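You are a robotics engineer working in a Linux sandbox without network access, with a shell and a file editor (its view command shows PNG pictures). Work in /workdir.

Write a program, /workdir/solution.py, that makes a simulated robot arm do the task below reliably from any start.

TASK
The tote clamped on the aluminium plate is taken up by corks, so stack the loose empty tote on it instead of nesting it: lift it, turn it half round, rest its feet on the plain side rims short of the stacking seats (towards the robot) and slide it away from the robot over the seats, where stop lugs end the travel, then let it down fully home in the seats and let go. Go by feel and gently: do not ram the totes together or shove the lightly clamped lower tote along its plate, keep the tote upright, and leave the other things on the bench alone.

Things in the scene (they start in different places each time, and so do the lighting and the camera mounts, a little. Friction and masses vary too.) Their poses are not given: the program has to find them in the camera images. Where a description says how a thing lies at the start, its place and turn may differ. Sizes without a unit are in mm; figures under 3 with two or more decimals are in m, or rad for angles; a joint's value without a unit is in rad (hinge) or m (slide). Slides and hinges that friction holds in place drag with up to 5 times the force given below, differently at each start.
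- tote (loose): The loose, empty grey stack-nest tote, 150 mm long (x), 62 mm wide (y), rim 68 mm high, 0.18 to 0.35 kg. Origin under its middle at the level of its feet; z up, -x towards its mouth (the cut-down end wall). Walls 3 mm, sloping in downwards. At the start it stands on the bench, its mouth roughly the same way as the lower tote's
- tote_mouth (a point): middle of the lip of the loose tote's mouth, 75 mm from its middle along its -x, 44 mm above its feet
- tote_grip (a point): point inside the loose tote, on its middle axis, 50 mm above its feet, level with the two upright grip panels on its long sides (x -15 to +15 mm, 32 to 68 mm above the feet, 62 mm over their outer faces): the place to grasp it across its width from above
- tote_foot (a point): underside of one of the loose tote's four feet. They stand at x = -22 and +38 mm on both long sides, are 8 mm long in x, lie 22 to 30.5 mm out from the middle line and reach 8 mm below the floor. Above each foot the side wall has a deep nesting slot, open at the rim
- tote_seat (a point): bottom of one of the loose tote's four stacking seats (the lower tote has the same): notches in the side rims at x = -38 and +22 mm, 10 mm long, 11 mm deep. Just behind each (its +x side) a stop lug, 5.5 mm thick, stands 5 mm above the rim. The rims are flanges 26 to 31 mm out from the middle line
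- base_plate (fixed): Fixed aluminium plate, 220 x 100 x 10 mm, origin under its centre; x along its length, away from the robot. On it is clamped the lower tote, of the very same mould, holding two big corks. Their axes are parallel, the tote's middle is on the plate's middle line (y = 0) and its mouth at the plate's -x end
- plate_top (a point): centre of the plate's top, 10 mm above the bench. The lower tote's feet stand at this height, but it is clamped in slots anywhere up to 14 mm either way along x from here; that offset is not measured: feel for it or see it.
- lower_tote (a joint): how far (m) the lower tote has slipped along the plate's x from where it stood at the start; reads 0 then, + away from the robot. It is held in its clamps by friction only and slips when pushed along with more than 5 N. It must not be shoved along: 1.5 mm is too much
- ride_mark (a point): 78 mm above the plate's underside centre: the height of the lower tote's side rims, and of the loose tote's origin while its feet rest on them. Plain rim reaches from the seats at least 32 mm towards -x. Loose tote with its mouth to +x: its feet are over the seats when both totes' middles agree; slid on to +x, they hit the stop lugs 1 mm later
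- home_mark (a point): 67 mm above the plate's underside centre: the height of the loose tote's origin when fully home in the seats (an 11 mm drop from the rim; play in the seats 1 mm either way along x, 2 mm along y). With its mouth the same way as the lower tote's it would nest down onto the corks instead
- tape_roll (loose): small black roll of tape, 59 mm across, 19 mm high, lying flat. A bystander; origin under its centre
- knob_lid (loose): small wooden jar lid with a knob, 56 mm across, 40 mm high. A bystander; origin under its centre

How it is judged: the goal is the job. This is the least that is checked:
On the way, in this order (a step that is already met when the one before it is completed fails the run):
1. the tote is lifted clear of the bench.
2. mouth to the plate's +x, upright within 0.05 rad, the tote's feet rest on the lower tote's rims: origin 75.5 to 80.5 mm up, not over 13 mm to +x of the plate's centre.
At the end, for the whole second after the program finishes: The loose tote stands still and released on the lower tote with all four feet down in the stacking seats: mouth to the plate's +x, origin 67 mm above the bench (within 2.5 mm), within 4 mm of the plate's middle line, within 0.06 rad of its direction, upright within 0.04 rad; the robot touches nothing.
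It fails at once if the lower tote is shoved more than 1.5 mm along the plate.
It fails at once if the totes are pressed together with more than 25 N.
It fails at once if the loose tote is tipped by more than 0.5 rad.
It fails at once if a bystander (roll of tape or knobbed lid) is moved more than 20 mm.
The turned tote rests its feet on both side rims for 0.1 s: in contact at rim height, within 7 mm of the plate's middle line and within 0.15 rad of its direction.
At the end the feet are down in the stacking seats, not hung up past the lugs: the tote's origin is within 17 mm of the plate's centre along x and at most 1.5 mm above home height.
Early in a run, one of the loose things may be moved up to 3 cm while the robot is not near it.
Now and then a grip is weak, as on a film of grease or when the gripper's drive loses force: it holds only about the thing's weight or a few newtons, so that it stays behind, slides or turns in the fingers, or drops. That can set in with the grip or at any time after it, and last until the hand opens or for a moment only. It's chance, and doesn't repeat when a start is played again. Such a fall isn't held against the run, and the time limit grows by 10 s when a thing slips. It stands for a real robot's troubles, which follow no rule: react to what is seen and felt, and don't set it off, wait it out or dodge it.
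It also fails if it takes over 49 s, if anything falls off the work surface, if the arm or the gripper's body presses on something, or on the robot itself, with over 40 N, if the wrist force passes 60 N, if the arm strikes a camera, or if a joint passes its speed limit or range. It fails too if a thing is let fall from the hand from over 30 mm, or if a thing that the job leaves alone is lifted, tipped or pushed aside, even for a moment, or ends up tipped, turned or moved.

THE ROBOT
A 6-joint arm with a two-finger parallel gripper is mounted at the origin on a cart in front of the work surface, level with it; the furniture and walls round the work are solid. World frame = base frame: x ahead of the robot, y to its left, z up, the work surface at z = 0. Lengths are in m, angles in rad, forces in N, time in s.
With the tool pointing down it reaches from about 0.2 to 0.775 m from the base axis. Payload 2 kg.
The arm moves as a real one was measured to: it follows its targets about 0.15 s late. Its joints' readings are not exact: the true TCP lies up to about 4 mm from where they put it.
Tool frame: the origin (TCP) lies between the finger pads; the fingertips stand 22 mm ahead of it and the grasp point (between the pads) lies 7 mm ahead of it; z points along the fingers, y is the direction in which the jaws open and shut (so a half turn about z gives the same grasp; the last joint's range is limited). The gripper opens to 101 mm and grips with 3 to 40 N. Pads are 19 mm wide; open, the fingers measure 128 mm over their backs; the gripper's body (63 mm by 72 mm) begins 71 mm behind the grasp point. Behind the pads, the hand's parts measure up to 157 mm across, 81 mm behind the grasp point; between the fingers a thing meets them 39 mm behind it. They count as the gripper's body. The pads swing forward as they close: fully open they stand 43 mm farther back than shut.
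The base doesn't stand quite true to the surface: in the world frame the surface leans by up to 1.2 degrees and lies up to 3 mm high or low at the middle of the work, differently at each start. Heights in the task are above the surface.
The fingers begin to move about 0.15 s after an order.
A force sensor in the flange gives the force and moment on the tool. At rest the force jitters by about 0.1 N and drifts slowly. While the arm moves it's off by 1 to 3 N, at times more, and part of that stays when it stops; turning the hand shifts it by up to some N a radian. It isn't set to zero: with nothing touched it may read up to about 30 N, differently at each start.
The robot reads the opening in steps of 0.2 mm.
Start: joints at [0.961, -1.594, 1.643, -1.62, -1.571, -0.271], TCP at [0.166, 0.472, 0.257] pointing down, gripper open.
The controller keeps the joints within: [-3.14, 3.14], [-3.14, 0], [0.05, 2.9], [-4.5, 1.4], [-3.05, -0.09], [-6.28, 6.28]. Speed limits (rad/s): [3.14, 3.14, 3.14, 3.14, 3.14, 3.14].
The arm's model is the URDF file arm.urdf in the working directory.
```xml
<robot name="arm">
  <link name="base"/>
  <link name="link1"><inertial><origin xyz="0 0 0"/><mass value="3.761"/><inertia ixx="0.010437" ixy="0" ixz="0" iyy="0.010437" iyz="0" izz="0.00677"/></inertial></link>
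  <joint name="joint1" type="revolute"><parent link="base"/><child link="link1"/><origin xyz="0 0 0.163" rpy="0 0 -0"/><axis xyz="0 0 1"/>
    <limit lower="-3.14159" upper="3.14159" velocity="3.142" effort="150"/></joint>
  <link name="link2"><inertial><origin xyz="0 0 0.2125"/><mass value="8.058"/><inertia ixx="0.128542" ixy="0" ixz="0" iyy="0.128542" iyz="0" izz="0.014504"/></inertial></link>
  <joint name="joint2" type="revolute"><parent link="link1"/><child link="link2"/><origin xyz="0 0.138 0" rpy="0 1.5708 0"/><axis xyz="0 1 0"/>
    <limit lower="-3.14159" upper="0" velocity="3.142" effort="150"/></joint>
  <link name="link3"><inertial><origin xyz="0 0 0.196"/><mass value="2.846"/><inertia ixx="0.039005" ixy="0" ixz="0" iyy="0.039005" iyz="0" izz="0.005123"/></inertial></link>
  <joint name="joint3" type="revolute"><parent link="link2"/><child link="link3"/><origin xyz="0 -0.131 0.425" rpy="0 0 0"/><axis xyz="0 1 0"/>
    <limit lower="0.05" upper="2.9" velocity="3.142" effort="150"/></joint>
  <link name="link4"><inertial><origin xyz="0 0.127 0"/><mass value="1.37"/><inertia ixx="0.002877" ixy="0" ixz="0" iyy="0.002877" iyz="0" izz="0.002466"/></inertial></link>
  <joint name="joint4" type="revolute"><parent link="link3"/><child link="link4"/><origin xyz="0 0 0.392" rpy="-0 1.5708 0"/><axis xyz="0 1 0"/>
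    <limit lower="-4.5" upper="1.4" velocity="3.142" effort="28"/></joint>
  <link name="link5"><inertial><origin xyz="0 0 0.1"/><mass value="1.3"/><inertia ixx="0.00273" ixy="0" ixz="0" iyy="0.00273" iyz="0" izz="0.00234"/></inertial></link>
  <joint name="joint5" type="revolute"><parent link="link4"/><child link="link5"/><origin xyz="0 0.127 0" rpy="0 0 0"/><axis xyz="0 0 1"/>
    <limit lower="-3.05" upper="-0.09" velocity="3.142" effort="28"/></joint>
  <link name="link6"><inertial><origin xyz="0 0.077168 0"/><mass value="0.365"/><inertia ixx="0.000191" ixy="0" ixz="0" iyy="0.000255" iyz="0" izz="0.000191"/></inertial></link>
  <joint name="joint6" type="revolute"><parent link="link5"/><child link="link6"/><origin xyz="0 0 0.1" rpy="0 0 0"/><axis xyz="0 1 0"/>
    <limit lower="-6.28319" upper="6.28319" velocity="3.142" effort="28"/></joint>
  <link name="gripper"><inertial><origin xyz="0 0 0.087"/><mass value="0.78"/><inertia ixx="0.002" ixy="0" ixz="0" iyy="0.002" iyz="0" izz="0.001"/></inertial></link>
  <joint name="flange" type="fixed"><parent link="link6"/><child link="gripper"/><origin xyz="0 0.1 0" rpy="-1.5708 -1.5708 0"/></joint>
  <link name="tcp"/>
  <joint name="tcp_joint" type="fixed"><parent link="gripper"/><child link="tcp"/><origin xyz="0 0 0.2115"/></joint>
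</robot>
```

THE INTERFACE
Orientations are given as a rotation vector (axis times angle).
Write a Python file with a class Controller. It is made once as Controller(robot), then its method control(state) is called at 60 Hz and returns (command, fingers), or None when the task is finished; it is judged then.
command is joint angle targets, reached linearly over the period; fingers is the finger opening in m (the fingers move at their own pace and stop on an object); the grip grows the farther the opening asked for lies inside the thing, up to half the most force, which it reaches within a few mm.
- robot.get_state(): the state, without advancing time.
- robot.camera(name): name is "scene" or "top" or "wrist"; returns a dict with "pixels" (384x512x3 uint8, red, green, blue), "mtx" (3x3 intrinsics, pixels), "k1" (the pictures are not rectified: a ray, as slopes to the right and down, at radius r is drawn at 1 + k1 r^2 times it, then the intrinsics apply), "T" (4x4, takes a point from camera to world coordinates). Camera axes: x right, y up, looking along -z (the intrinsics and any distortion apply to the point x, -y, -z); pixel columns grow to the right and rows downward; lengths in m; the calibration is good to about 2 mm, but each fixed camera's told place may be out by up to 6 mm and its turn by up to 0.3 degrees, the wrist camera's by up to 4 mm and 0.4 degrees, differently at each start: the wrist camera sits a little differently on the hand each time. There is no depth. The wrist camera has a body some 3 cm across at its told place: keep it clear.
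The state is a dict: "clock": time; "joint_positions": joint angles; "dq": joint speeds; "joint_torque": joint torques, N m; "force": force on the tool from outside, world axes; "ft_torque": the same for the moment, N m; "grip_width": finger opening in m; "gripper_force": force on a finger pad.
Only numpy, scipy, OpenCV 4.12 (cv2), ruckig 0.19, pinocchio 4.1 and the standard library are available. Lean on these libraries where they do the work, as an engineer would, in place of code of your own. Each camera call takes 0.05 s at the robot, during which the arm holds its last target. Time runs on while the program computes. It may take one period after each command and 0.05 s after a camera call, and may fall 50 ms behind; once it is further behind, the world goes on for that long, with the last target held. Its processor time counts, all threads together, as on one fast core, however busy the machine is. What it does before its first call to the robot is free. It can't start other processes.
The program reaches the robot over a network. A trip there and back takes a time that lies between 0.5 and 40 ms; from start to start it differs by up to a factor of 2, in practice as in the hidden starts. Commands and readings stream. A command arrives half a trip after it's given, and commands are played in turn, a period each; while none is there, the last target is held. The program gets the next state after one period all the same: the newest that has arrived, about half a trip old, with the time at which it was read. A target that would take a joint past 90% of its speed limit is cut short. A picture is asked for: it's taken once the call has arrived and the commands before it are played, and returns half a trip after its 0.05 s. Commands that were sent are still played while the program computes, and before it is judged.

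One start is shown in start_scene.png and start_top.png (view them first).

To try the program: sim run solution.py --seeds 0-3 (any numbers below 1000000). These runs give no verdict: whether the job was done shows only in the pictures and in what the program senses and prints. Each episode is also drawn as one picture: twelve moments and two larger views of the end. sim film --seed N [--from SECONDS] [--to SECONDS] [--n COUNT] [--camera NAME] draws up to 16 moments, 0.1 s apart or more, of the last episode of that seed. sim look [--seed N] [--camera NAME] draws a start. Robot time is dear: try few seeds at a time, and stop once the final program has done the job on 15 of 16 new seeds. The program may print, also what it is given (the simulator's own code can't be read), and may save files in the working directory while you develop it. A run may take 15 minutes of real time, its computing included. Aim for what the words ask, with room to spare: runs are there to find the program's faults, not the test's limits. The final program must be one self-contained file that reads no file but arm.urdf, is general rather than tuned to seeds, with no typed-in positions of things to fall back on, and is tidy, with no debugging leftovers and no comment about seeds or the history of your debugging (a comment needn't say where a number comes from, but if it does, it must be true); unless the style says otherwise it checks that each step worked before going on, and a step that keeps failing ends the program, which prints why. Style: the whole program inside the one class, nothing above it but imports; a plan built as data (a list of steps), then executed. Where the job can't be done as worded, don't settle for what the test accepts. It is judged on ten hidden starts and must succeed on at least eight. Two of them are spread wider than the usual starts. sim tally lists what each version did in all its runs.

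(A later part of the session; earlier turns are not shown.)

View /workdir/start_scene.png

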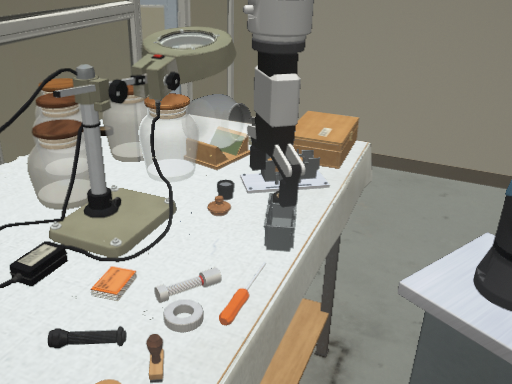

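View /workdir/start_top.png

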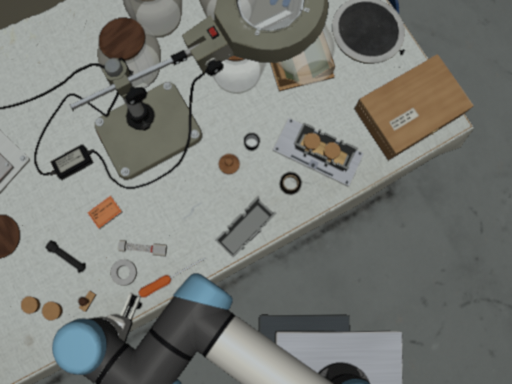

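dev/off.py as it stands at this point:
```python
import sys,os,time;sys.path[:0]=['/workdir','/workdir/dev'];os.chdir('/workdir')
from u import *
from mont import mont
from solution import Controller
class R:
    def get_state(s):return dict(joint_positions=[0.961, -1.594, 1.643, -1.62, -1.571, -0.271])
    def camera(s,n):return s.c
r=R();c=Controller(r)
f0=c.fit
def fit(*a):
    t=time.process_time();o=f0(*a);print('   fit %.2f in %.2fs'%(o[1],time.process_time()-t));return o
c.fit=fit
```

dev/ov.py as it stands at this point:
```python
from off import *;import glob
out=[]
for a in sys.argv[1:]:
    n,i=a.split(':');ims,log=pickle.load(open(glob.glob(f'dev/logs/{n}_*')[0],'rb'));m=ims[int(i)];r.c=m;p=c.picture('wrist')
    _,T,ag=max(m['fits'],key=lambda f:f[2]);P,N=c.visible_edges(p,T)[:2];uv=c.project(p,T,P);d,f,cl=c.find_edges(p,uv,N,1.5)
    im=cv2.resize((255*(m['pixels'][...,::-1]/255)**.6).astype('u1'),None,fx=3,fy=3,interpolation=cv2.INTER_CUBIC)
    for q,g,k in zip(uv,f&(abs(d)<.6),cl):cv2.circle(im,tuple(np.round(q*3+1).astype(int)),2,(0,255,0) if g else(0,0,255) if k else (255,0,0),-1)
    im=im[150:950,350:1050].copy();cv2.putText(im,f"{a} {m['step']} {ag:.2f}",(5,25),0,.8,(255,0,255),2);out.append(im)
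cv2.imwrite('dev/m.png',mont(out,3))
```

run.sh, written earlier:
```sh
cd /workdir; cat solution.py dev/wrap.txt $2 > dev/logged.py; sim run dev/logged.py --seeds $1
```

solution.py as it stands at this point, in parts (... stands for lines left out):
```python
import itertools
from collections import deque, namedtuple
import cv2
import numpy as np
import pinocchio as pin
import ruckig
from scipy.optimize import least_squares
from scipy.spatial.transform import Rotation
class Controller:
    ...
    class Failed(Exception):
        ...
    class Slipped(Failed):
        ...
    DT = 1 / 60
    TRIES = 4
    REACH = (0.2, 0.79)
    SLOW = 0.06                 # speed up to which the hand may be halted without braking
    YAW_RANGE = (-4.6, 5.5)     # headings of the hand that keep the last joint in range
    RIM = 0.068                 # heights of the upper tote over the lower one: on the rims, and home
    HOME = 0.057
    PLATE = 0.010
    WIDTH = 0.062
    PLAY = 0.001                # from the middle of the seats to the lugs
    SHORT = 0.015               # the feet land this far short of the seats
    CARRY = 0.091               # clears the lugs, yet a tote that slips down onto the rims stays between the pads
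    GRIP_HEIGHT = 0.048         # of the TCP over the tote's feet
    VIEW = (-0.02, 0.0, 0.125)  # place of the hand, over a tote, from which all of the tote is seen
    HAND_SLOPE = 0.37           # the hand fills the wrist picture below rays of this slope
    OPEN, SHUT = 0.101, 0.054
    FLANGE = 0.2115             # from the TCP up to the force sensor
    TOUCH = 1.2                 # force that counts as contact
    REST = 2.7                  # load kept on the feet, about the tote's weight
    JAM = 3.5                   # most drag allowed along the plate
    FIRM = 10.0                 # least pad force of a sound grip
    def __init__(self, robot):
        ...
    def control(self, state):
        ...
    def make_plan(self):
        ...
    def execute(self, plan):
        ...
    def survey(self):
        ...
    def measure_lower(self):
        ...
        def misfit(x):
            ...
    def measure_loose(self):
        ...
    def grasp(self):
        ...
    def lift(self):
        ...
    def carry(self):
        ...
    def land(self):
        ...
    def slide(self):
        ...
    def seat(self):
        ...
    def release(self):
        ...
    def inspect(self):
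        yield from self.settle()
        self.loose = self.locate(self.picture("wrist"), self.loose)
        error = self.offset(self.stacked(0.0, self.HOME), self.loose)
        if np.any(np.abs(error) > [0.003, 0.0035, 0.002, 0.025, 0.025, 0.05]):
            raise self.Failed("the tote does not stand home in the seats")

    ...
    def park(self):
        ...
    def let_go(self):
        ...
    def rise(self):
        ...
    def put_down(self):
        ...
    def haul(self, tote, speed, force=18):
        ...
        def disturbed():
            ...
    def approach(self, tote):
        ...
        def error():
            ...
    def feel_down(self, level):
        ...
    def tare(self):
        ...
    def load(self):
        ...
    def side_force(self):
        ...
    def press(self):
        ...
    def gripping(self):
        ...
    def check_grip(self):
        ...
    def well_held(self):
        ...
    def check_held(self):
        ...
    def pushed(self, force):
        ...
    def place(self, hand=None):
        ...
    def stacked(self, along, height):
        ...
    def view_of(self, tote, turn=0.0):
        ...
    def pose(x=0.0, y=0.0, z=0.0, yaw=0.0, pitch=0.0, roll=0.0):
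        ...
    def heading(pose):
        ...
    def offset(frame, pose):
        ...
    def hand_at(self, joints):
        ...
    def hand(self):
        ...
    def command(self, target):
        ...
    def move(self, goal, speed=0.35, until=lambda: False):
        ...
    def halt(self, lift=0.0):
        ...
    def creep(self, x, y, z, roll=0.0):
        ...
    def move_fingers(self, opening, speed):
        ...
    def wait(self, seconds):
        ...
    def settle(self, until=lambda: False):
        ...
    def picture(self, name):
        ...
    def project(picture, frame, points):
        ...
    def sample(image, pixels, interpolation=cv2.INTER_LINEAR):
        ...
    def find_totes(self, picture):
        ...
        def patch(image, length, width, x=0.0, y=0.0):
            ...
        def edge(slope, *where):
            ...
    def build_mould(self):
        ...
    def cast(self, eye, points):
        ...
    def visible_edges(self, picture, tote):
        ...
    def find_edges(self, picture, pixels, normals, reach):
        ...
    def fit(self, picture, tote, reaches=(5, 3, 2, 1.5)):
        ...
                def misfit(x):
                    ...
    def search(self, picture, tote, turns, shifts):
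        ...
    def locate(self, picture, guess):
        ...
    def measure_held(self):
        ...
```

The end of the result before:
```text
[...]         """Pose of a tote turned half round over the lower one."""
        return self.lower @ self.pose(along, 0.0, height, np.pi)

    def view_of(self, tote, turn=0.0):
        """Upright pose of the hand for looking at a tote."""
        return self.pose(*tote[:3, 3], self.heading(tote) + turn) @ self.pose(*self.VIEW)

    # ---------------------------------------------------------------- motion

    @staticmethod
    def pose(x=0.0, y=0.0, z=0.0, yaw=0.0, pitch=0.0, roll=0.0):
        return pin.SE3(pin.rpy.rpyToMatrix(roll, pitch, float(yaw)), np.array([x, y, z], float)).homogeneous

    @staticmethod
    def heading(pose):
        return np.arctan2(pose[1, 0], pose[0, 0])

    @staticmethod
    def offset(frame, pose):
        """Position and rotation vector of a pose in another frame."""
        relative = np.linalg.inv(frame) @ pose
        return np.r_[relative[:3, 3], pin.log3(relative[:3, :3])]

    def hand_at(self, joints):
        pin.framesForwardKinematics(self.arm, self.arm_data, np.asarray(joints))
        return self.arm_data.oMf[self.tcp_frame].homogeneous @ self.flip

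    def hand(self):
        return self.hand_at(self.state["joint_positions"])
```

```bash
cd /workdir; python3 - <<'E'
s=open('solution.py').read()
a='''            raise self.Failed("the tote does not stand home in the seats")
'''
s=s.replace(a,a+'''        print("Seen from home: {:+.1f} mm along, {:+.1f} mm across, {:+.1f} mm up".format(*1000 * error[:3]))
''')
open('solution.py','w').write(s)
E
python3 -c "import sys;sys.path.insert(0,'dev');import off" && sim run solution.py --seeds 1000-1007; sed -n '420,$p' solution.py; awk 'length>120' solution.py
```

```text
seed 1000: ran (31.6 s, 0.97 s of it while the program computed)
  peaks (forces smoothed over 0.04 s; joint_speed as a share of its limit): {'wrist_N': 3.11, 'joint_speed': 0.73}
  printed:
    Seen from home: +0.1 mm along, -0.4 mm across, +0.3 mm up
    30.2 s: the tote is stacked
seed 1001: ran (31.47 s, 1.27 s of it while the program computed)
  peaks (forces smoothed over 0.04 s; joint_speed as a share of its limit): {'wrist_N': 3.25, 'joint_speed': 0.68}
  printed:
    Seen from home: -0.1 mm along, -0.4 mm across, +0.3 mm up
    30.1 s: the tote is stacked
seed 1002: ran (28.98 s, 1.13 s of it while the program computed)
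  peaks (forces smoothed over 0.04 s; joint_speed as a share of its limit): {'wrist_N': 3.54, 'joint_speed': 0.69}
  printed:
    Seen from home: -0.1 mm along, -0.7 mm across, +0.2 mm up
    27.6 s: the tote is stacked
seed 1003: ran (30.64 s, 0.72 s of it while the program computed)
  peaks (forces smoothed over 0.04 s; joint_speed as a share of its limit): {'wrist_N': 3.8, 'joint_speed': 0.69}
  printed:
    Seen from home: -0.2 mm along, -0.3 mm across, +0.2 mm up
    29.2 s: the tote is stacked
seed 1004: ran (32.06 s, 1.08 s of it while the program computed)
  peaks (forces smoothed over 0.04 s; joint_speed as a share of its limit): {'wrist_N': 3.97, 'joint_speed': 0.68}
  printed:
    Seen from home: -0.1 mm along, -0.6 mm across, -0.2 mm up
    30.7 s: the tote is stacked
seed 1005: ran (32.43 s, 1.33 s of it while the program computed)
  peaks (forces smoothed over 0.04 s; joint_speed as a share of its limit): {'wrist_N': 4.05, 'joint_speed': 0.73}
  printed:
    Seen from home: +0.1 mm along, -0.4 mm across, +0.3 mm up
    31.0 s: the tote is stacked
seed 1006: ran (31.61 s, 1.03 s of it while the program computed)
  peaks (forces smoothed over 0.04 s; joint_speed as a share of its limit): {'wrist_N': 3.59, 'joint_speed': 0.68}
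  printed:
    Seen from home: +0.1 mm along, -0.4 mm across, +0.1 mm up
    30.2 s: the tote is stacked
seed 1007: ran (29.1 s, 7.43 s of it while the program computed)
  peaks (forces smoothed over 0.04 s; joint_speed as a share of its limit): {'wrist_N': 1.16, 'joint_speed': 0.76}
  printed:
    3.5 s: 'measure lower' failed: the wrist camera shows no upright tote where one is expected
    11.1 s: 'measure lower' failed: the wrist camera shows no upright tote where one is expected
    18.8 s: 'measure lower' failed: the wrist camera shows no upright tote where one is expected
    26.4 s: 'measure lower' failed: the wrist camera shows no upright tote where one is expected
    Giving up: 'measure lower' keeps failing
seed 1000 drawn, picture: /workdir/pics/film_29_1000.png
seed 1001 drawn, picture: /workdir/pics/film_29_1001.png
seed 1002 drawn, picture: /workdir/pics/film_29_1002.png
seed 1003 drawn, picture: /workdir/pics/film_29_1003.png
seed 1004 drawn, picture: /workdir/pics/film_29_1004.png
seed 1005 drawn, picture: /workdir/pics/film_29_1005.png
seed 1006 drawn, picture: /workdir/pics/film_29_1006.png
seed 1007 drawn, picture: /workdir/pics/film_29_1007.png
8 run
        return self.hand_at(self.state["joint_positions"])

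    def command(self, target):
        """Set the joint targets for a pose of the hand close to the last one."""
        self.target = target
        for _ in range(3):
            error = self.offset(self.hand_at(self.joints) @ self.flip, target @ self.flip)
            jacobian = pin.computeFrameJacobian(self.arm, self.arm_data, self.joints, self.tcp_frame)
            self.joints = self.joints + np.linalg.solve(jacobian, error)

    def move(self, goal, speed=0.35, until=lambda: False):
        """Move the hand in a straight line, stopping early once a condition holds. Says whether it ran its course."""
        if not self.REACH[0] < np.hypot(*goal[:2, 3]) < self.REACH[1]:
            raise self.Failed("the place is out of reach")
        start, end = (np.r_[p[:3, 3], Rotation.from_matrix(p[:3, :3]).as_euler("XYZ")] for p in (self.target, goal))
        turns = 2 * np.pi * np.arange(-1, 2)
        start[5] = min(start[5] + turns, key=lambda yaw: abs(yaw - self.joints[0] + self.joints[5]))
        end[5] = min((yaw for yaw in end[5] + turns if self.YAW_RANGE[0] < yaw < self.YAW_RANGE[1]),
                     key=lambda yaw: abs(yaw - start[5]))

        planner, now, then = ruckig.Ruckig(6, self.DT), ruckig.InputParameter(6), ruckig.OutputParameter(6)
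        now.current_position, now.target_position = start.tolist(), end.tolist()
        now.max_velocity = [speed] * 3 + [0.4, 0.4, 1.8]
        now.max_acceleration = [0.8] * 3 + [2.0, 2.0, 4.0]
        now.max_jerk = [6.0] * 3 + [15.0, 15.0, 25.0]
        now.synchronization = ruckig.Synchronization.Phase
        braked, moving = False, True
        while moving:
            moving = planner.update(now, then) == ruckig.Result.Working
            then.pass_to_input(now)
            point = np.array(then.new_position)
            self.command(pin.SE3(Rotation.from_euler("XYZ", point[3:]).as_matrix(), point[:3]).homogeneous)
            yield
            if until():
                if speed <= self.SLOW:
                    self.halt()
                    return False
                braked, now.control_interface = True, ruckig.ControlInterface.Velocity
        return not braked

    def halt(self, lift=0.0):
        """Take the target back to where the lagging hand is."""
        self.command(self.pose(*((self.hand() - self.target)[:3, 3] + [0, 0, lift])) @ self.target)

    def creep(self, x, y, z, roll=0.0):
        """Move the held tote for one period, at a velocity in the lower tote's axes and rolling about its feet."""
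        self.check_grip()
        feet = self.lower @ self.pose(*self.place(self.target)[:3])
        step = pin.exp6(np.array([x, y, z, roll, 0.0, 0.0]) * self.DT).homogeneous
        self.command(feet @ step @ np.linalg.inv(feet) @ self.target)
        yield

    def move_fingers(self, opening, speed):
        periods = round(abs(opening - self.fingers) / speed / self.DT)
        for self.fingers in np.linspace(self.fingers, opening, periods + 2):
            yield

    def wait(self, seconds):
        for _ in range(round(seconds / self.DT)):
            yield

    def settle(self, until=lambda: False):
        """Wait for the arm to catch up with its target, or for a condition."""
        for elapsed in np.arange(0, 0.7, self.DT):
            if until() or (elapsed >= 0.2 and np.abs(self.state["dq"]).max() < 0.004):
                return
            yield

    # ---------------------------------------------------------------- pictures

    def picture(self, name):
        """A camera's picture, with brightness relative to the bench and a mask of what is cork-coloured."""
        picture = dict(self.robot.camera(name))
        if name == "wrist":
            picture["T"] = picture["T"] @ self.mount_error
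        colour = picture["pixels"].astype(np.float32)
        colour /= np.percentile(colour[::4, ::4], 80, axis=(0, 1)).astype(np.float32)
        red, _, blue = cv2.split(cv2.blur(colour, (3, 3)))
        picture["grey"] = cv2.cvtColor(colour, cv2.COLOR_RGB2GRAY)
        picture["cork"] = (red > 1.5 * blue + 0.04).astype(np.float32)
        return picture

    @staticmethod
    def project(picture, frame, points):
        """Pixels of points (any leading shape) given in a frame."""
        to_camera = np.linalg.inv(picture["T"]) @ frame
        x, y, z = np.moveaxis(points @ to_camera[:3, :3].T + to_camera[:3, 3], -1, 0)
        right, down = -x / z, y / z
        stretch, mtx = 1 + picture["k1"] * (right ** 2 + down ** 2), picture["mtx"]
        return np.stack([mtx[0, 0] * stretch * right + mtx[0, 2], mtx[1, 1] * stretch * down + mtx[1, 2]], -1)

    @staticmethod
    def sample(image, pixels, interpolation=cv2.INTER_LINEAR):
        return cv2.remap(image, pixels.astype(np.float32), None, interpolation)

    def find_totes(self, picture):
        """Rough poses (or None) of the lower and loose tote: dark outlines of a tote's size, with and without cork."""
        cell = 0.003
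        axis = np.arange(-0.5, 0.5, cell)
        grid = np.dstack([*np.meshgrid(axis, axis), np.zeros((len(axis), len(axis)))])
        eye, backwards = picture["T"][:3, 3], picture["T"][:3, 2]
        plane = self.pose(*(eye - backwards * (eye[2] - 0.75 * self.RIM) / backwards[2]))
        grey, cork = (self.sample(picture[name], self.project(picture, plane, grid)) for name in ("grey", "cork"))
        bench = cv2.morphologyEx(cv2.blur(grey, (5, 5)), cv2.MORPH_CLOSE, np.ones((81, 81), np.uint8))
        bare = np.interp(grey / np.maximum(bench, 0.7), [0.72, 0.9], [0, 1])
        maps = np.dstack([grey, bare, cork]).astype(np.float32)

        def patch(image, length, width, x=0.0, y=0.0):
            mean = cv2.blur(image, (round(length / cell) | 1, round(width / cell) | 1))
            return np.roll(mean, (-round(y / cell), -round(x / cell)), (0, 1))

        def edge(slope, *where):
            return cv2.dilate(patch(np.maximum(slope, 0) ** 4, *where), np.ones((3, 3), np.uint8))

        scores, poses = [0.8, 0.6], [None, None]
        for yaw in np.radians(np.arange(5, 185, 5)):
            turned = grid[..., :2] @ self.pose(yaw=yaw)[:2, :2].T
            grey, bare, cork = cv2.split(self.sample(maps, (turned - axis[0]) / cell))
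            slope = np.array(np.gradient(grey))
            slope_y, slope_x = slope / (np.hypot(*slope) + 0.005)
            sides, ends = list(itertools.product((-0.036, 0.036), (-1, 1))), (-1, 1)
            outline = [edge(side * slope_y, 0.07, 0, x, side * 0.033) for x, side in sides]
            outline += [edge(end * slope_x, 0, 0.05, end * 0.075) for end in ends]
            around = [patch(bare, 0.07, 0.009, x, side * 0.045) for x, side in sides]
            around += [patch(bare, 0.009, 0.05, end * 0.087) for end in ends]
            inside = [patch(bare, 0.045, 0.057, x) for x in (-0.051, 0, 0.051)]
            shape = (np.mean(around, 0) + np.min(around, 0)) / 2 - np.max(inside, 0) + np.mean(outline, 0)
            filled = [patch(cork, 0.05, 0.033, x) for x in (-0.03, 0.03)]
            spilt = np.max([patch(cork, 0.07, 0.009, x, side * 0.045) for x, side in sides], 0)
            distance = np.linalg.norm(plane[:2, 3] + turned, axis=2)
            in_view = patch(np.float32(grey > 0), 0.17, 0.09) > 0.99
            allowed = in_view & (self.REACH[0] < distance) & (distance < self.REACH[1])
            kinds = [((shape + np.min(filled, 0) - spilt) * (np.min(filled, 0) > 0.3), self.PLATE),
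                     (shape * (np.max(filled, 0) < 0.1), 0)]
            for k, (likeness, height) in enumerate(kinds):
                _, score, _, (column, row) = cv2.minMaxLoc(likeness * allowed)
                if score > scores[k]:
                    scores[k], poses[k] = score, self.pose(*(plane[:2, 3] + turned[row, column]), height, yaw)
        return poses

    def build_mould(self):
        """The tote as sheared boxes, and points along their edges.

        Rows are x, y and z ranges in mm and the lean in x and y. Sizes that the task does not give were measured
        in wrist pictures.
        """
        walls = [(-69.2, 69.2, 7.6, 34), (-71.7, -27.5, 34, 57), (-16.5, 32.5, 34, 57), (43.5, 71.7, 34, 66)]
        walls += [(a, b, 57, 66) for a, b in [(-71.7, -43), (-33, -27.5), (-16.5, 17), (27, 32.5)]]
        flanges = [(-75, -43, 65, 68), (-16.5, 17, 65, 68), (43.5, 75, 65, 68),     # rims
                   (-33, -27.5, 65, 73), (27, 32.5, 65, 73),                        # lugs
                   (-43, -33, 54, 57), (17, 27, 54, 57)]                            # seats
        side = [(a, b, 20.3 + 0.1 * low, 23.3 + 0.1 * low, low, high, 0, 0.1) for a, b, low, high in walls]
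        side += [(a, b, 26, 31, low, high, 0, 0) for a, b, low, high in flanges]
        side += [(-26, -18, 22, 30.5, 0, 30, 0, 0), (34, 42, 22, 30.5, 0, 30, 0, 0),    # feet
                 (-15, 15, 27, 31, 32, 66, 0, 0),                                       # grip panel
                 (-75, -71, 24, 30, 36, 66, 0, 0)]                                      # post beside the mouth
        rows = side + [(a, b, -d, -c, low, high, 0, -lean) for a, b, c, d, low, high, _, lean in side]
        rows += [(-65.6, 65.6, -21.4, 21.4, 8, 11, 0, 0),                                           # floor
                 (65.3, 68.3, -24.5, 24.5, 8, 66, 0.11, 0), (71, 75, -26, 26, 65, 68, 0, 0),        # end wall
                 (-68.3, -65.3, -24.5, 24.5, 8, 42, -0.11, 0), (-74, -69, -25, 25, 41, 43.5, 0, 0)]  # mouth
        rows = np.array(rows, float)
        half = (rows[:, 1:6:2] - rows[:, 0:6:2]) / 2000
        axes = half[:, None, :] * np.eye(3)
        axes[:, :2, 2] = rows[:, 6:] * half[:, 2:]
        self.box_centres = rows[:, 0:6:2] / 1000 + axes.sum(2)
        self.to_boxes = np.linalg.inv(axes)

        points, tangents = [], []
        for centre, box in zip(self.box_centres, axes):
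            for k, a, b in itertools.product(range(3), (-1, 1), (-1, 1)):
                length = 2 * np.linalg.norm(box[:, k])
                count = max(1, round(length / (0.006 if k == 2 else 0.0025)))
                for t in (2 * np.arange(count) + 1) / count - 1:
                    points.append(centre + box @ np.roll([t, a, b], k))
                    tangents.append(2 * box[:, k] / length)
        self.edge_points, self.edge_tangents = np.array(points), np.array(tangents)

    def cast(self, eye, points):
        """Where rays first meet the mould (1 = at their point), and the shade: 0 wall, 1 upward face, 2 missed."""
        origin = np.einsum("bij,bj->ib", self.to_boxes, eye - self.box_centres)[..., None].astype(np.float32)
        ray = self.to_boxes.transpose(1, 0, 2).astype(np.float32) @ (points - eye).T.astype(np.float32)
        ray[ray == 0] = 1e-9
        middle, reach = -origin / ray, 1 / np.abs(ray)
        enter = middle - reach
        depth = enter.max(0)
        depth[depth > (middle + reach).min(0)] = np.inf
        first = depth.argmin(0), np.arange(len(points))
        return depth[first], np.where(np.isinf(depth[first]), 2, enter[2][first] == depth[first])

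    def visible_edges(self, picture, tote):
        """Points of the mould that show as clean edges, and their normals in the picture, from dark to light."""
        eye = (np.linalg.inv(tote) @ picture["T"])[:3, 3]
        seen = self.cast(eye, self.edge_points)[0] > 0.999
        points, tangents = self.edge_points[seen], self.edge_tangents[seen]
        across = np.cross(tangents, points - eye)
        pixel_size = np.linalg.norm(points - eye, axis=1) / picture["mtx"][0, 0]
        across *= (pixel_size / np.linalg.norm(across, axis=1))[:, None]
        left, right, far_left, far_right = (self.cast(eye, points + n * across)[1] for n in (0.3, -0.3, 2, -2))
        pixels = self.project(picture, tote, points)
        lighter = (self.project(picture, tote, points + across) - pixels) * (left - right)[:, None]
        normals = (self.project(picture, tote, points + 1e-4 * tangents) - pixels)[:, ::-1] * [1, -1]
        normals *= (np.sign((normals * lighter).sum(1)) / np.linalg.norm(normals, axis=1))[:, None]
        clean = (left != right) & (left == far_left) & (right == far_right)
        clean &= pixels[:, 1] < picture["mtx"][1, 2] + self.HAND_SLOPE * picture["mtx"][1, 1]
        return points[clean], normals[clean]

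    def find_edges(self, picture, pixels, normals, reach):
        """Distance along each normal to the steepest rise, if one is found, and if cork and fingers leave it clear."""
        steps = np.arange(-reach - 1, reach + 1.01, 0.25)
        lines = pixels[:, None] + normals[:, None] * steps[:, None]
        grey = self.sample(picture["grey"], lines, cv2.INTER_CUBIC)
        rise = grey[:, 6:] - grey[:, :-6]
        best = rise[:, 1:-1].argmax(1) + 1
        before, peak, after = (rise[np.arange(len(best)), best + k] for k in (-1, 0, 1))
        distance = steps[best + 3] + 0.125 * (before - after) / np.minimum(before - 2 * peak + after, -1e-6)
        clear = (grey.min(1) > 0.08) & (self.sample(picture["cork"], lines).max(1) < 0.5)
        return distance, clear & (peak > 0.04) & (peak >= before) & (peak >= after), clear

    def fit(self, picture, tote, reaches=(5, 3, 2, 1.5)):
        """Refine a tote's pose on the picture's edges. Also gives the share of edges that then agree."""
        for reach in reaches:
            points, normals = self.visible_edges(picture, tote)
            if len(points) < 80:
                return tote, 0.0
            for _ in range(2):
                pixels = self.project(picture, tote, points)
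                distance, found, clear = self.find_edges(picture, pixels, normals, reach)
                if found.sum() < 80:
                    return tote, 0.0

                def misfit(x):
                    moved = self.project(picture, tote @ pin.exp6(x).homogeneous, points) - pixels
                    return ((moved * normals).sum(1) - distance)[found]

                result = least_squares(misfit, np.zeros(6), loss="cauchy", f_scale=0.2 * reach,
                                       x_scale=np.repeat([0.005, 0.05], 3), max_nfev=6)
                tote = tote @ pin.exp6(result.x).homogeneous
        return tote, (np.abs(result.fun) < 0.6).sum() / clear.sum()

    def search(self, picture, tote, turns, shifts):
        """Of all the turns and shifts of a pose, the one whose edges lie best on the picture's."""
        smooth = cv2.GaussianBlur(picture["grey"], (0, 0), 1.5)
        slope = np.dstack(np.gradient(smooth)[::-1])
        slope /= np.linalg.norm(slope, axis=2, keepdims=True) + 0.02
        points, normals = (a[::4] for a in self.visible_edges(picture, tote))
        if not len(points):
            return tote
        candidates = []
        for turn in turns:
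            moved = points @ turn[:3, :3].T + turn[:3, 3] + shifts[:, None]
            score = (self.sample(slope, self.project(picture, tote, moved)) * normals).sum((1, 2))
            candidates.append((score.max(), tote @ self.pose(*shifts[score.argmax()]) @ turn))
        return max(candidates, key=lambda candidate: candidate[0])[1]

    def locate(self, picture, guess):
        """Pose of a tote near a guess, with either end ahead. One that fell may be turned, or propped on something."""
        span = np.arange(-0.048, 0.049, 0.004)
        shifts = np.array(list(itertools.product(span, span, [0])))
        turns = [self.pose(yaw=yaw) for yaw in np.linspace(-0.36, 0.36, 13)]
        attitudes = [self.pose(yaw=yaw) for yaw in np.radians([0, 45, -45, 90])]
        attitudes += [self.pose(z=0.04 * abs(pitch), pitch=pitch) for pitch in (0.17, -0.17, 0.34, -0.34)]
        attitudes += [self.pose(z=0.03 * abs(roll), roll=roll) for roll in (0.17, -0.17, 0.34, -0.34)]
        fits, enough = [self.fit(picture, guess)], 0.85
        for attitude in attitudes:
            if max(agreement for _, agreement in fits) > enough:
                break
            fits += [self.fit(picture, self.search(picture, guess @ attitude @ self.pose(yaw=end), turns, shifts))
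                     for end in (0, np.pi)]
            enough = 0.75
        tote, agreement = max(fits, key=lambda fit: fit[1])
        if agreement < 0.7:
            raise self.Failed("the wrist camera shows no upright tote where one is expected")
        return tote

    def measure_held(self):
        """Update the tote's pose in the hand. Gives about how far its feet have shifted since the last look."""
        self.check_grip()
        picture, hand = self.picture("wrist"), self.hand()
        expected = hand @ self.held
        tote, agreement = self.fit(picture, expected, (4, 1.5))
        if agreement < 0.7:
            shifts = np.array(list(itertools.product(np.arange(-0.016, 0.017, 0.002), [0],
                                                     np.arange(-0.03, 0.015, 0.002))))
            pivot = self.pose(z=self.GRIP_HEIGHT)
            turns = [pivot @ self.pose(pitch=pitch) @ np.linalg.inv(pivot) for pitch in np.linspace(-0.4, 0.4, 17)]
            tote, agreement = self.fit(picture, self.search(picture, expected, turns, shifts))
        if agreement < 0.5:
            raise self.Slipped("the tote is not seen in the hand")
        self.held = np.linalg.inv(hand) @ tote
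        change = self.offset(expected, tote)
        return np.linalg.norm(change[:3]) + 0.03 * np.linalg.norm(change[3:])
```

View /workdir/pics/film_29_1007.png

```bash
cd /workdir; echo "
Controller.TRIES=1" > dev/one.txt; bash dev/run.sh 1007 dev/one.txt; python3 dev/ov.py $(ls -t dev/logs | head -1 | cut -d_ -f1):1
```

View /workdir/dev/m.png

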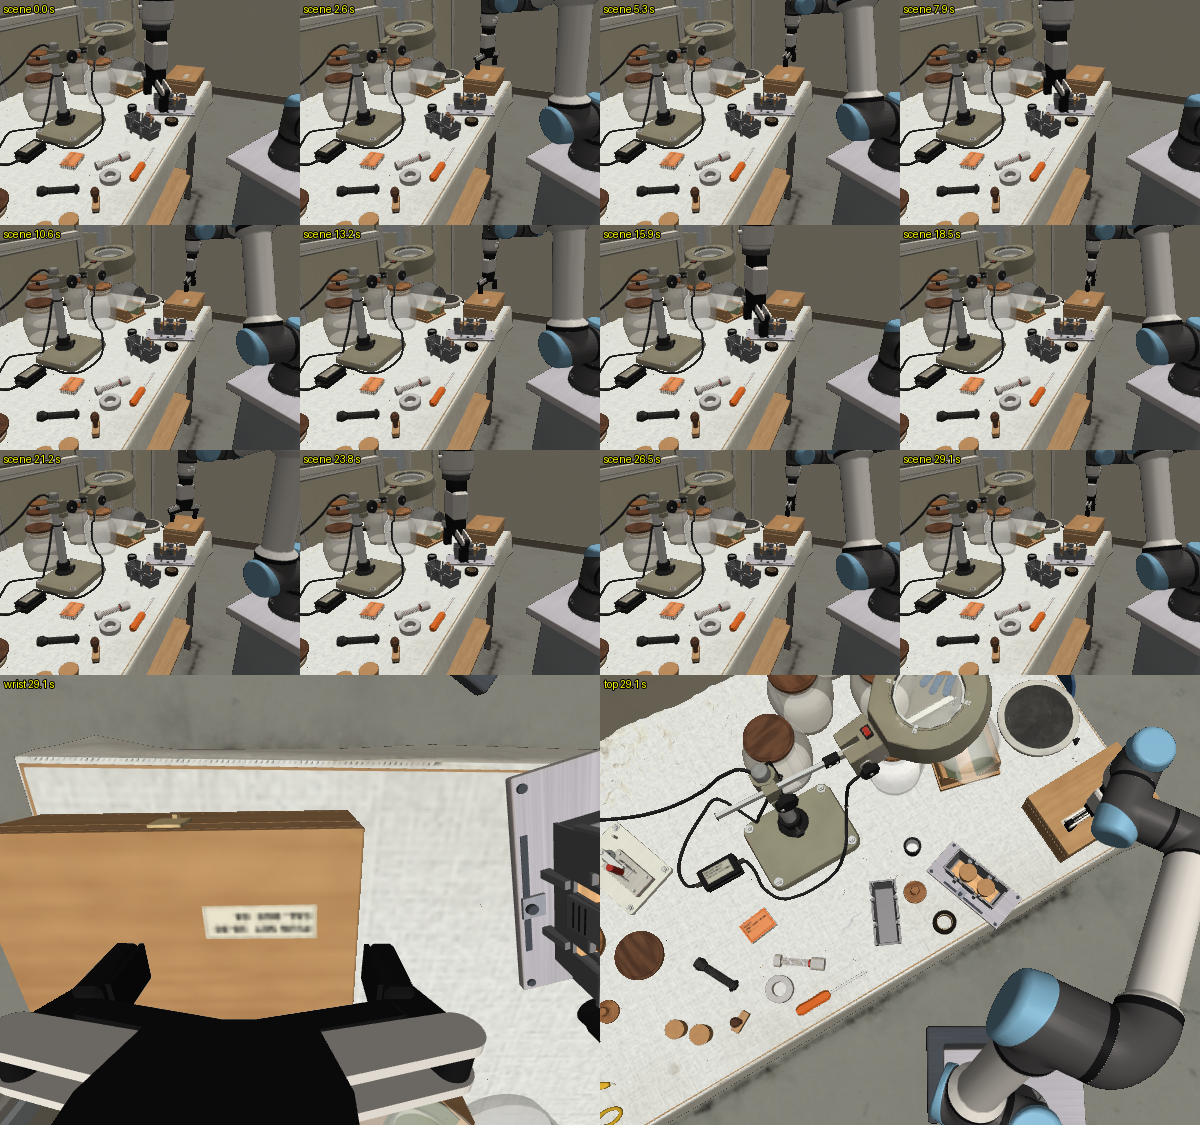

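```text
seed 1007: ran (6.1 s, 1.82 s of it while the program computed)
  peaks (forces smoothed over 0.04 s; joint_speed as a share of its limit): {'wrist_N': 1.16, 'joint_speed': 0.76}
  printed:
    log 5405_
    0.0 survey [] 
    3.5 measure lower [0. 0. 0. 0. 0. 0. 0. 0. 0. 0. 0. 0. 0. 0. 0. 0. 0. 0. 0. 0. 0. 0. 0. 0. 0.] mount [0. 0. 0. 0. 0. 0.] lower [ 0.64 -0.18  0.01  0.    0.    2.09]
    3.5 s: 'measure lower' failed: the wrist camera shows no upright tote where one is expected
    Giving up: 'measure lower' keeps failing
seed 1007 drawn, picture: /workdir/pics/film_30_1007.png
1 run
```

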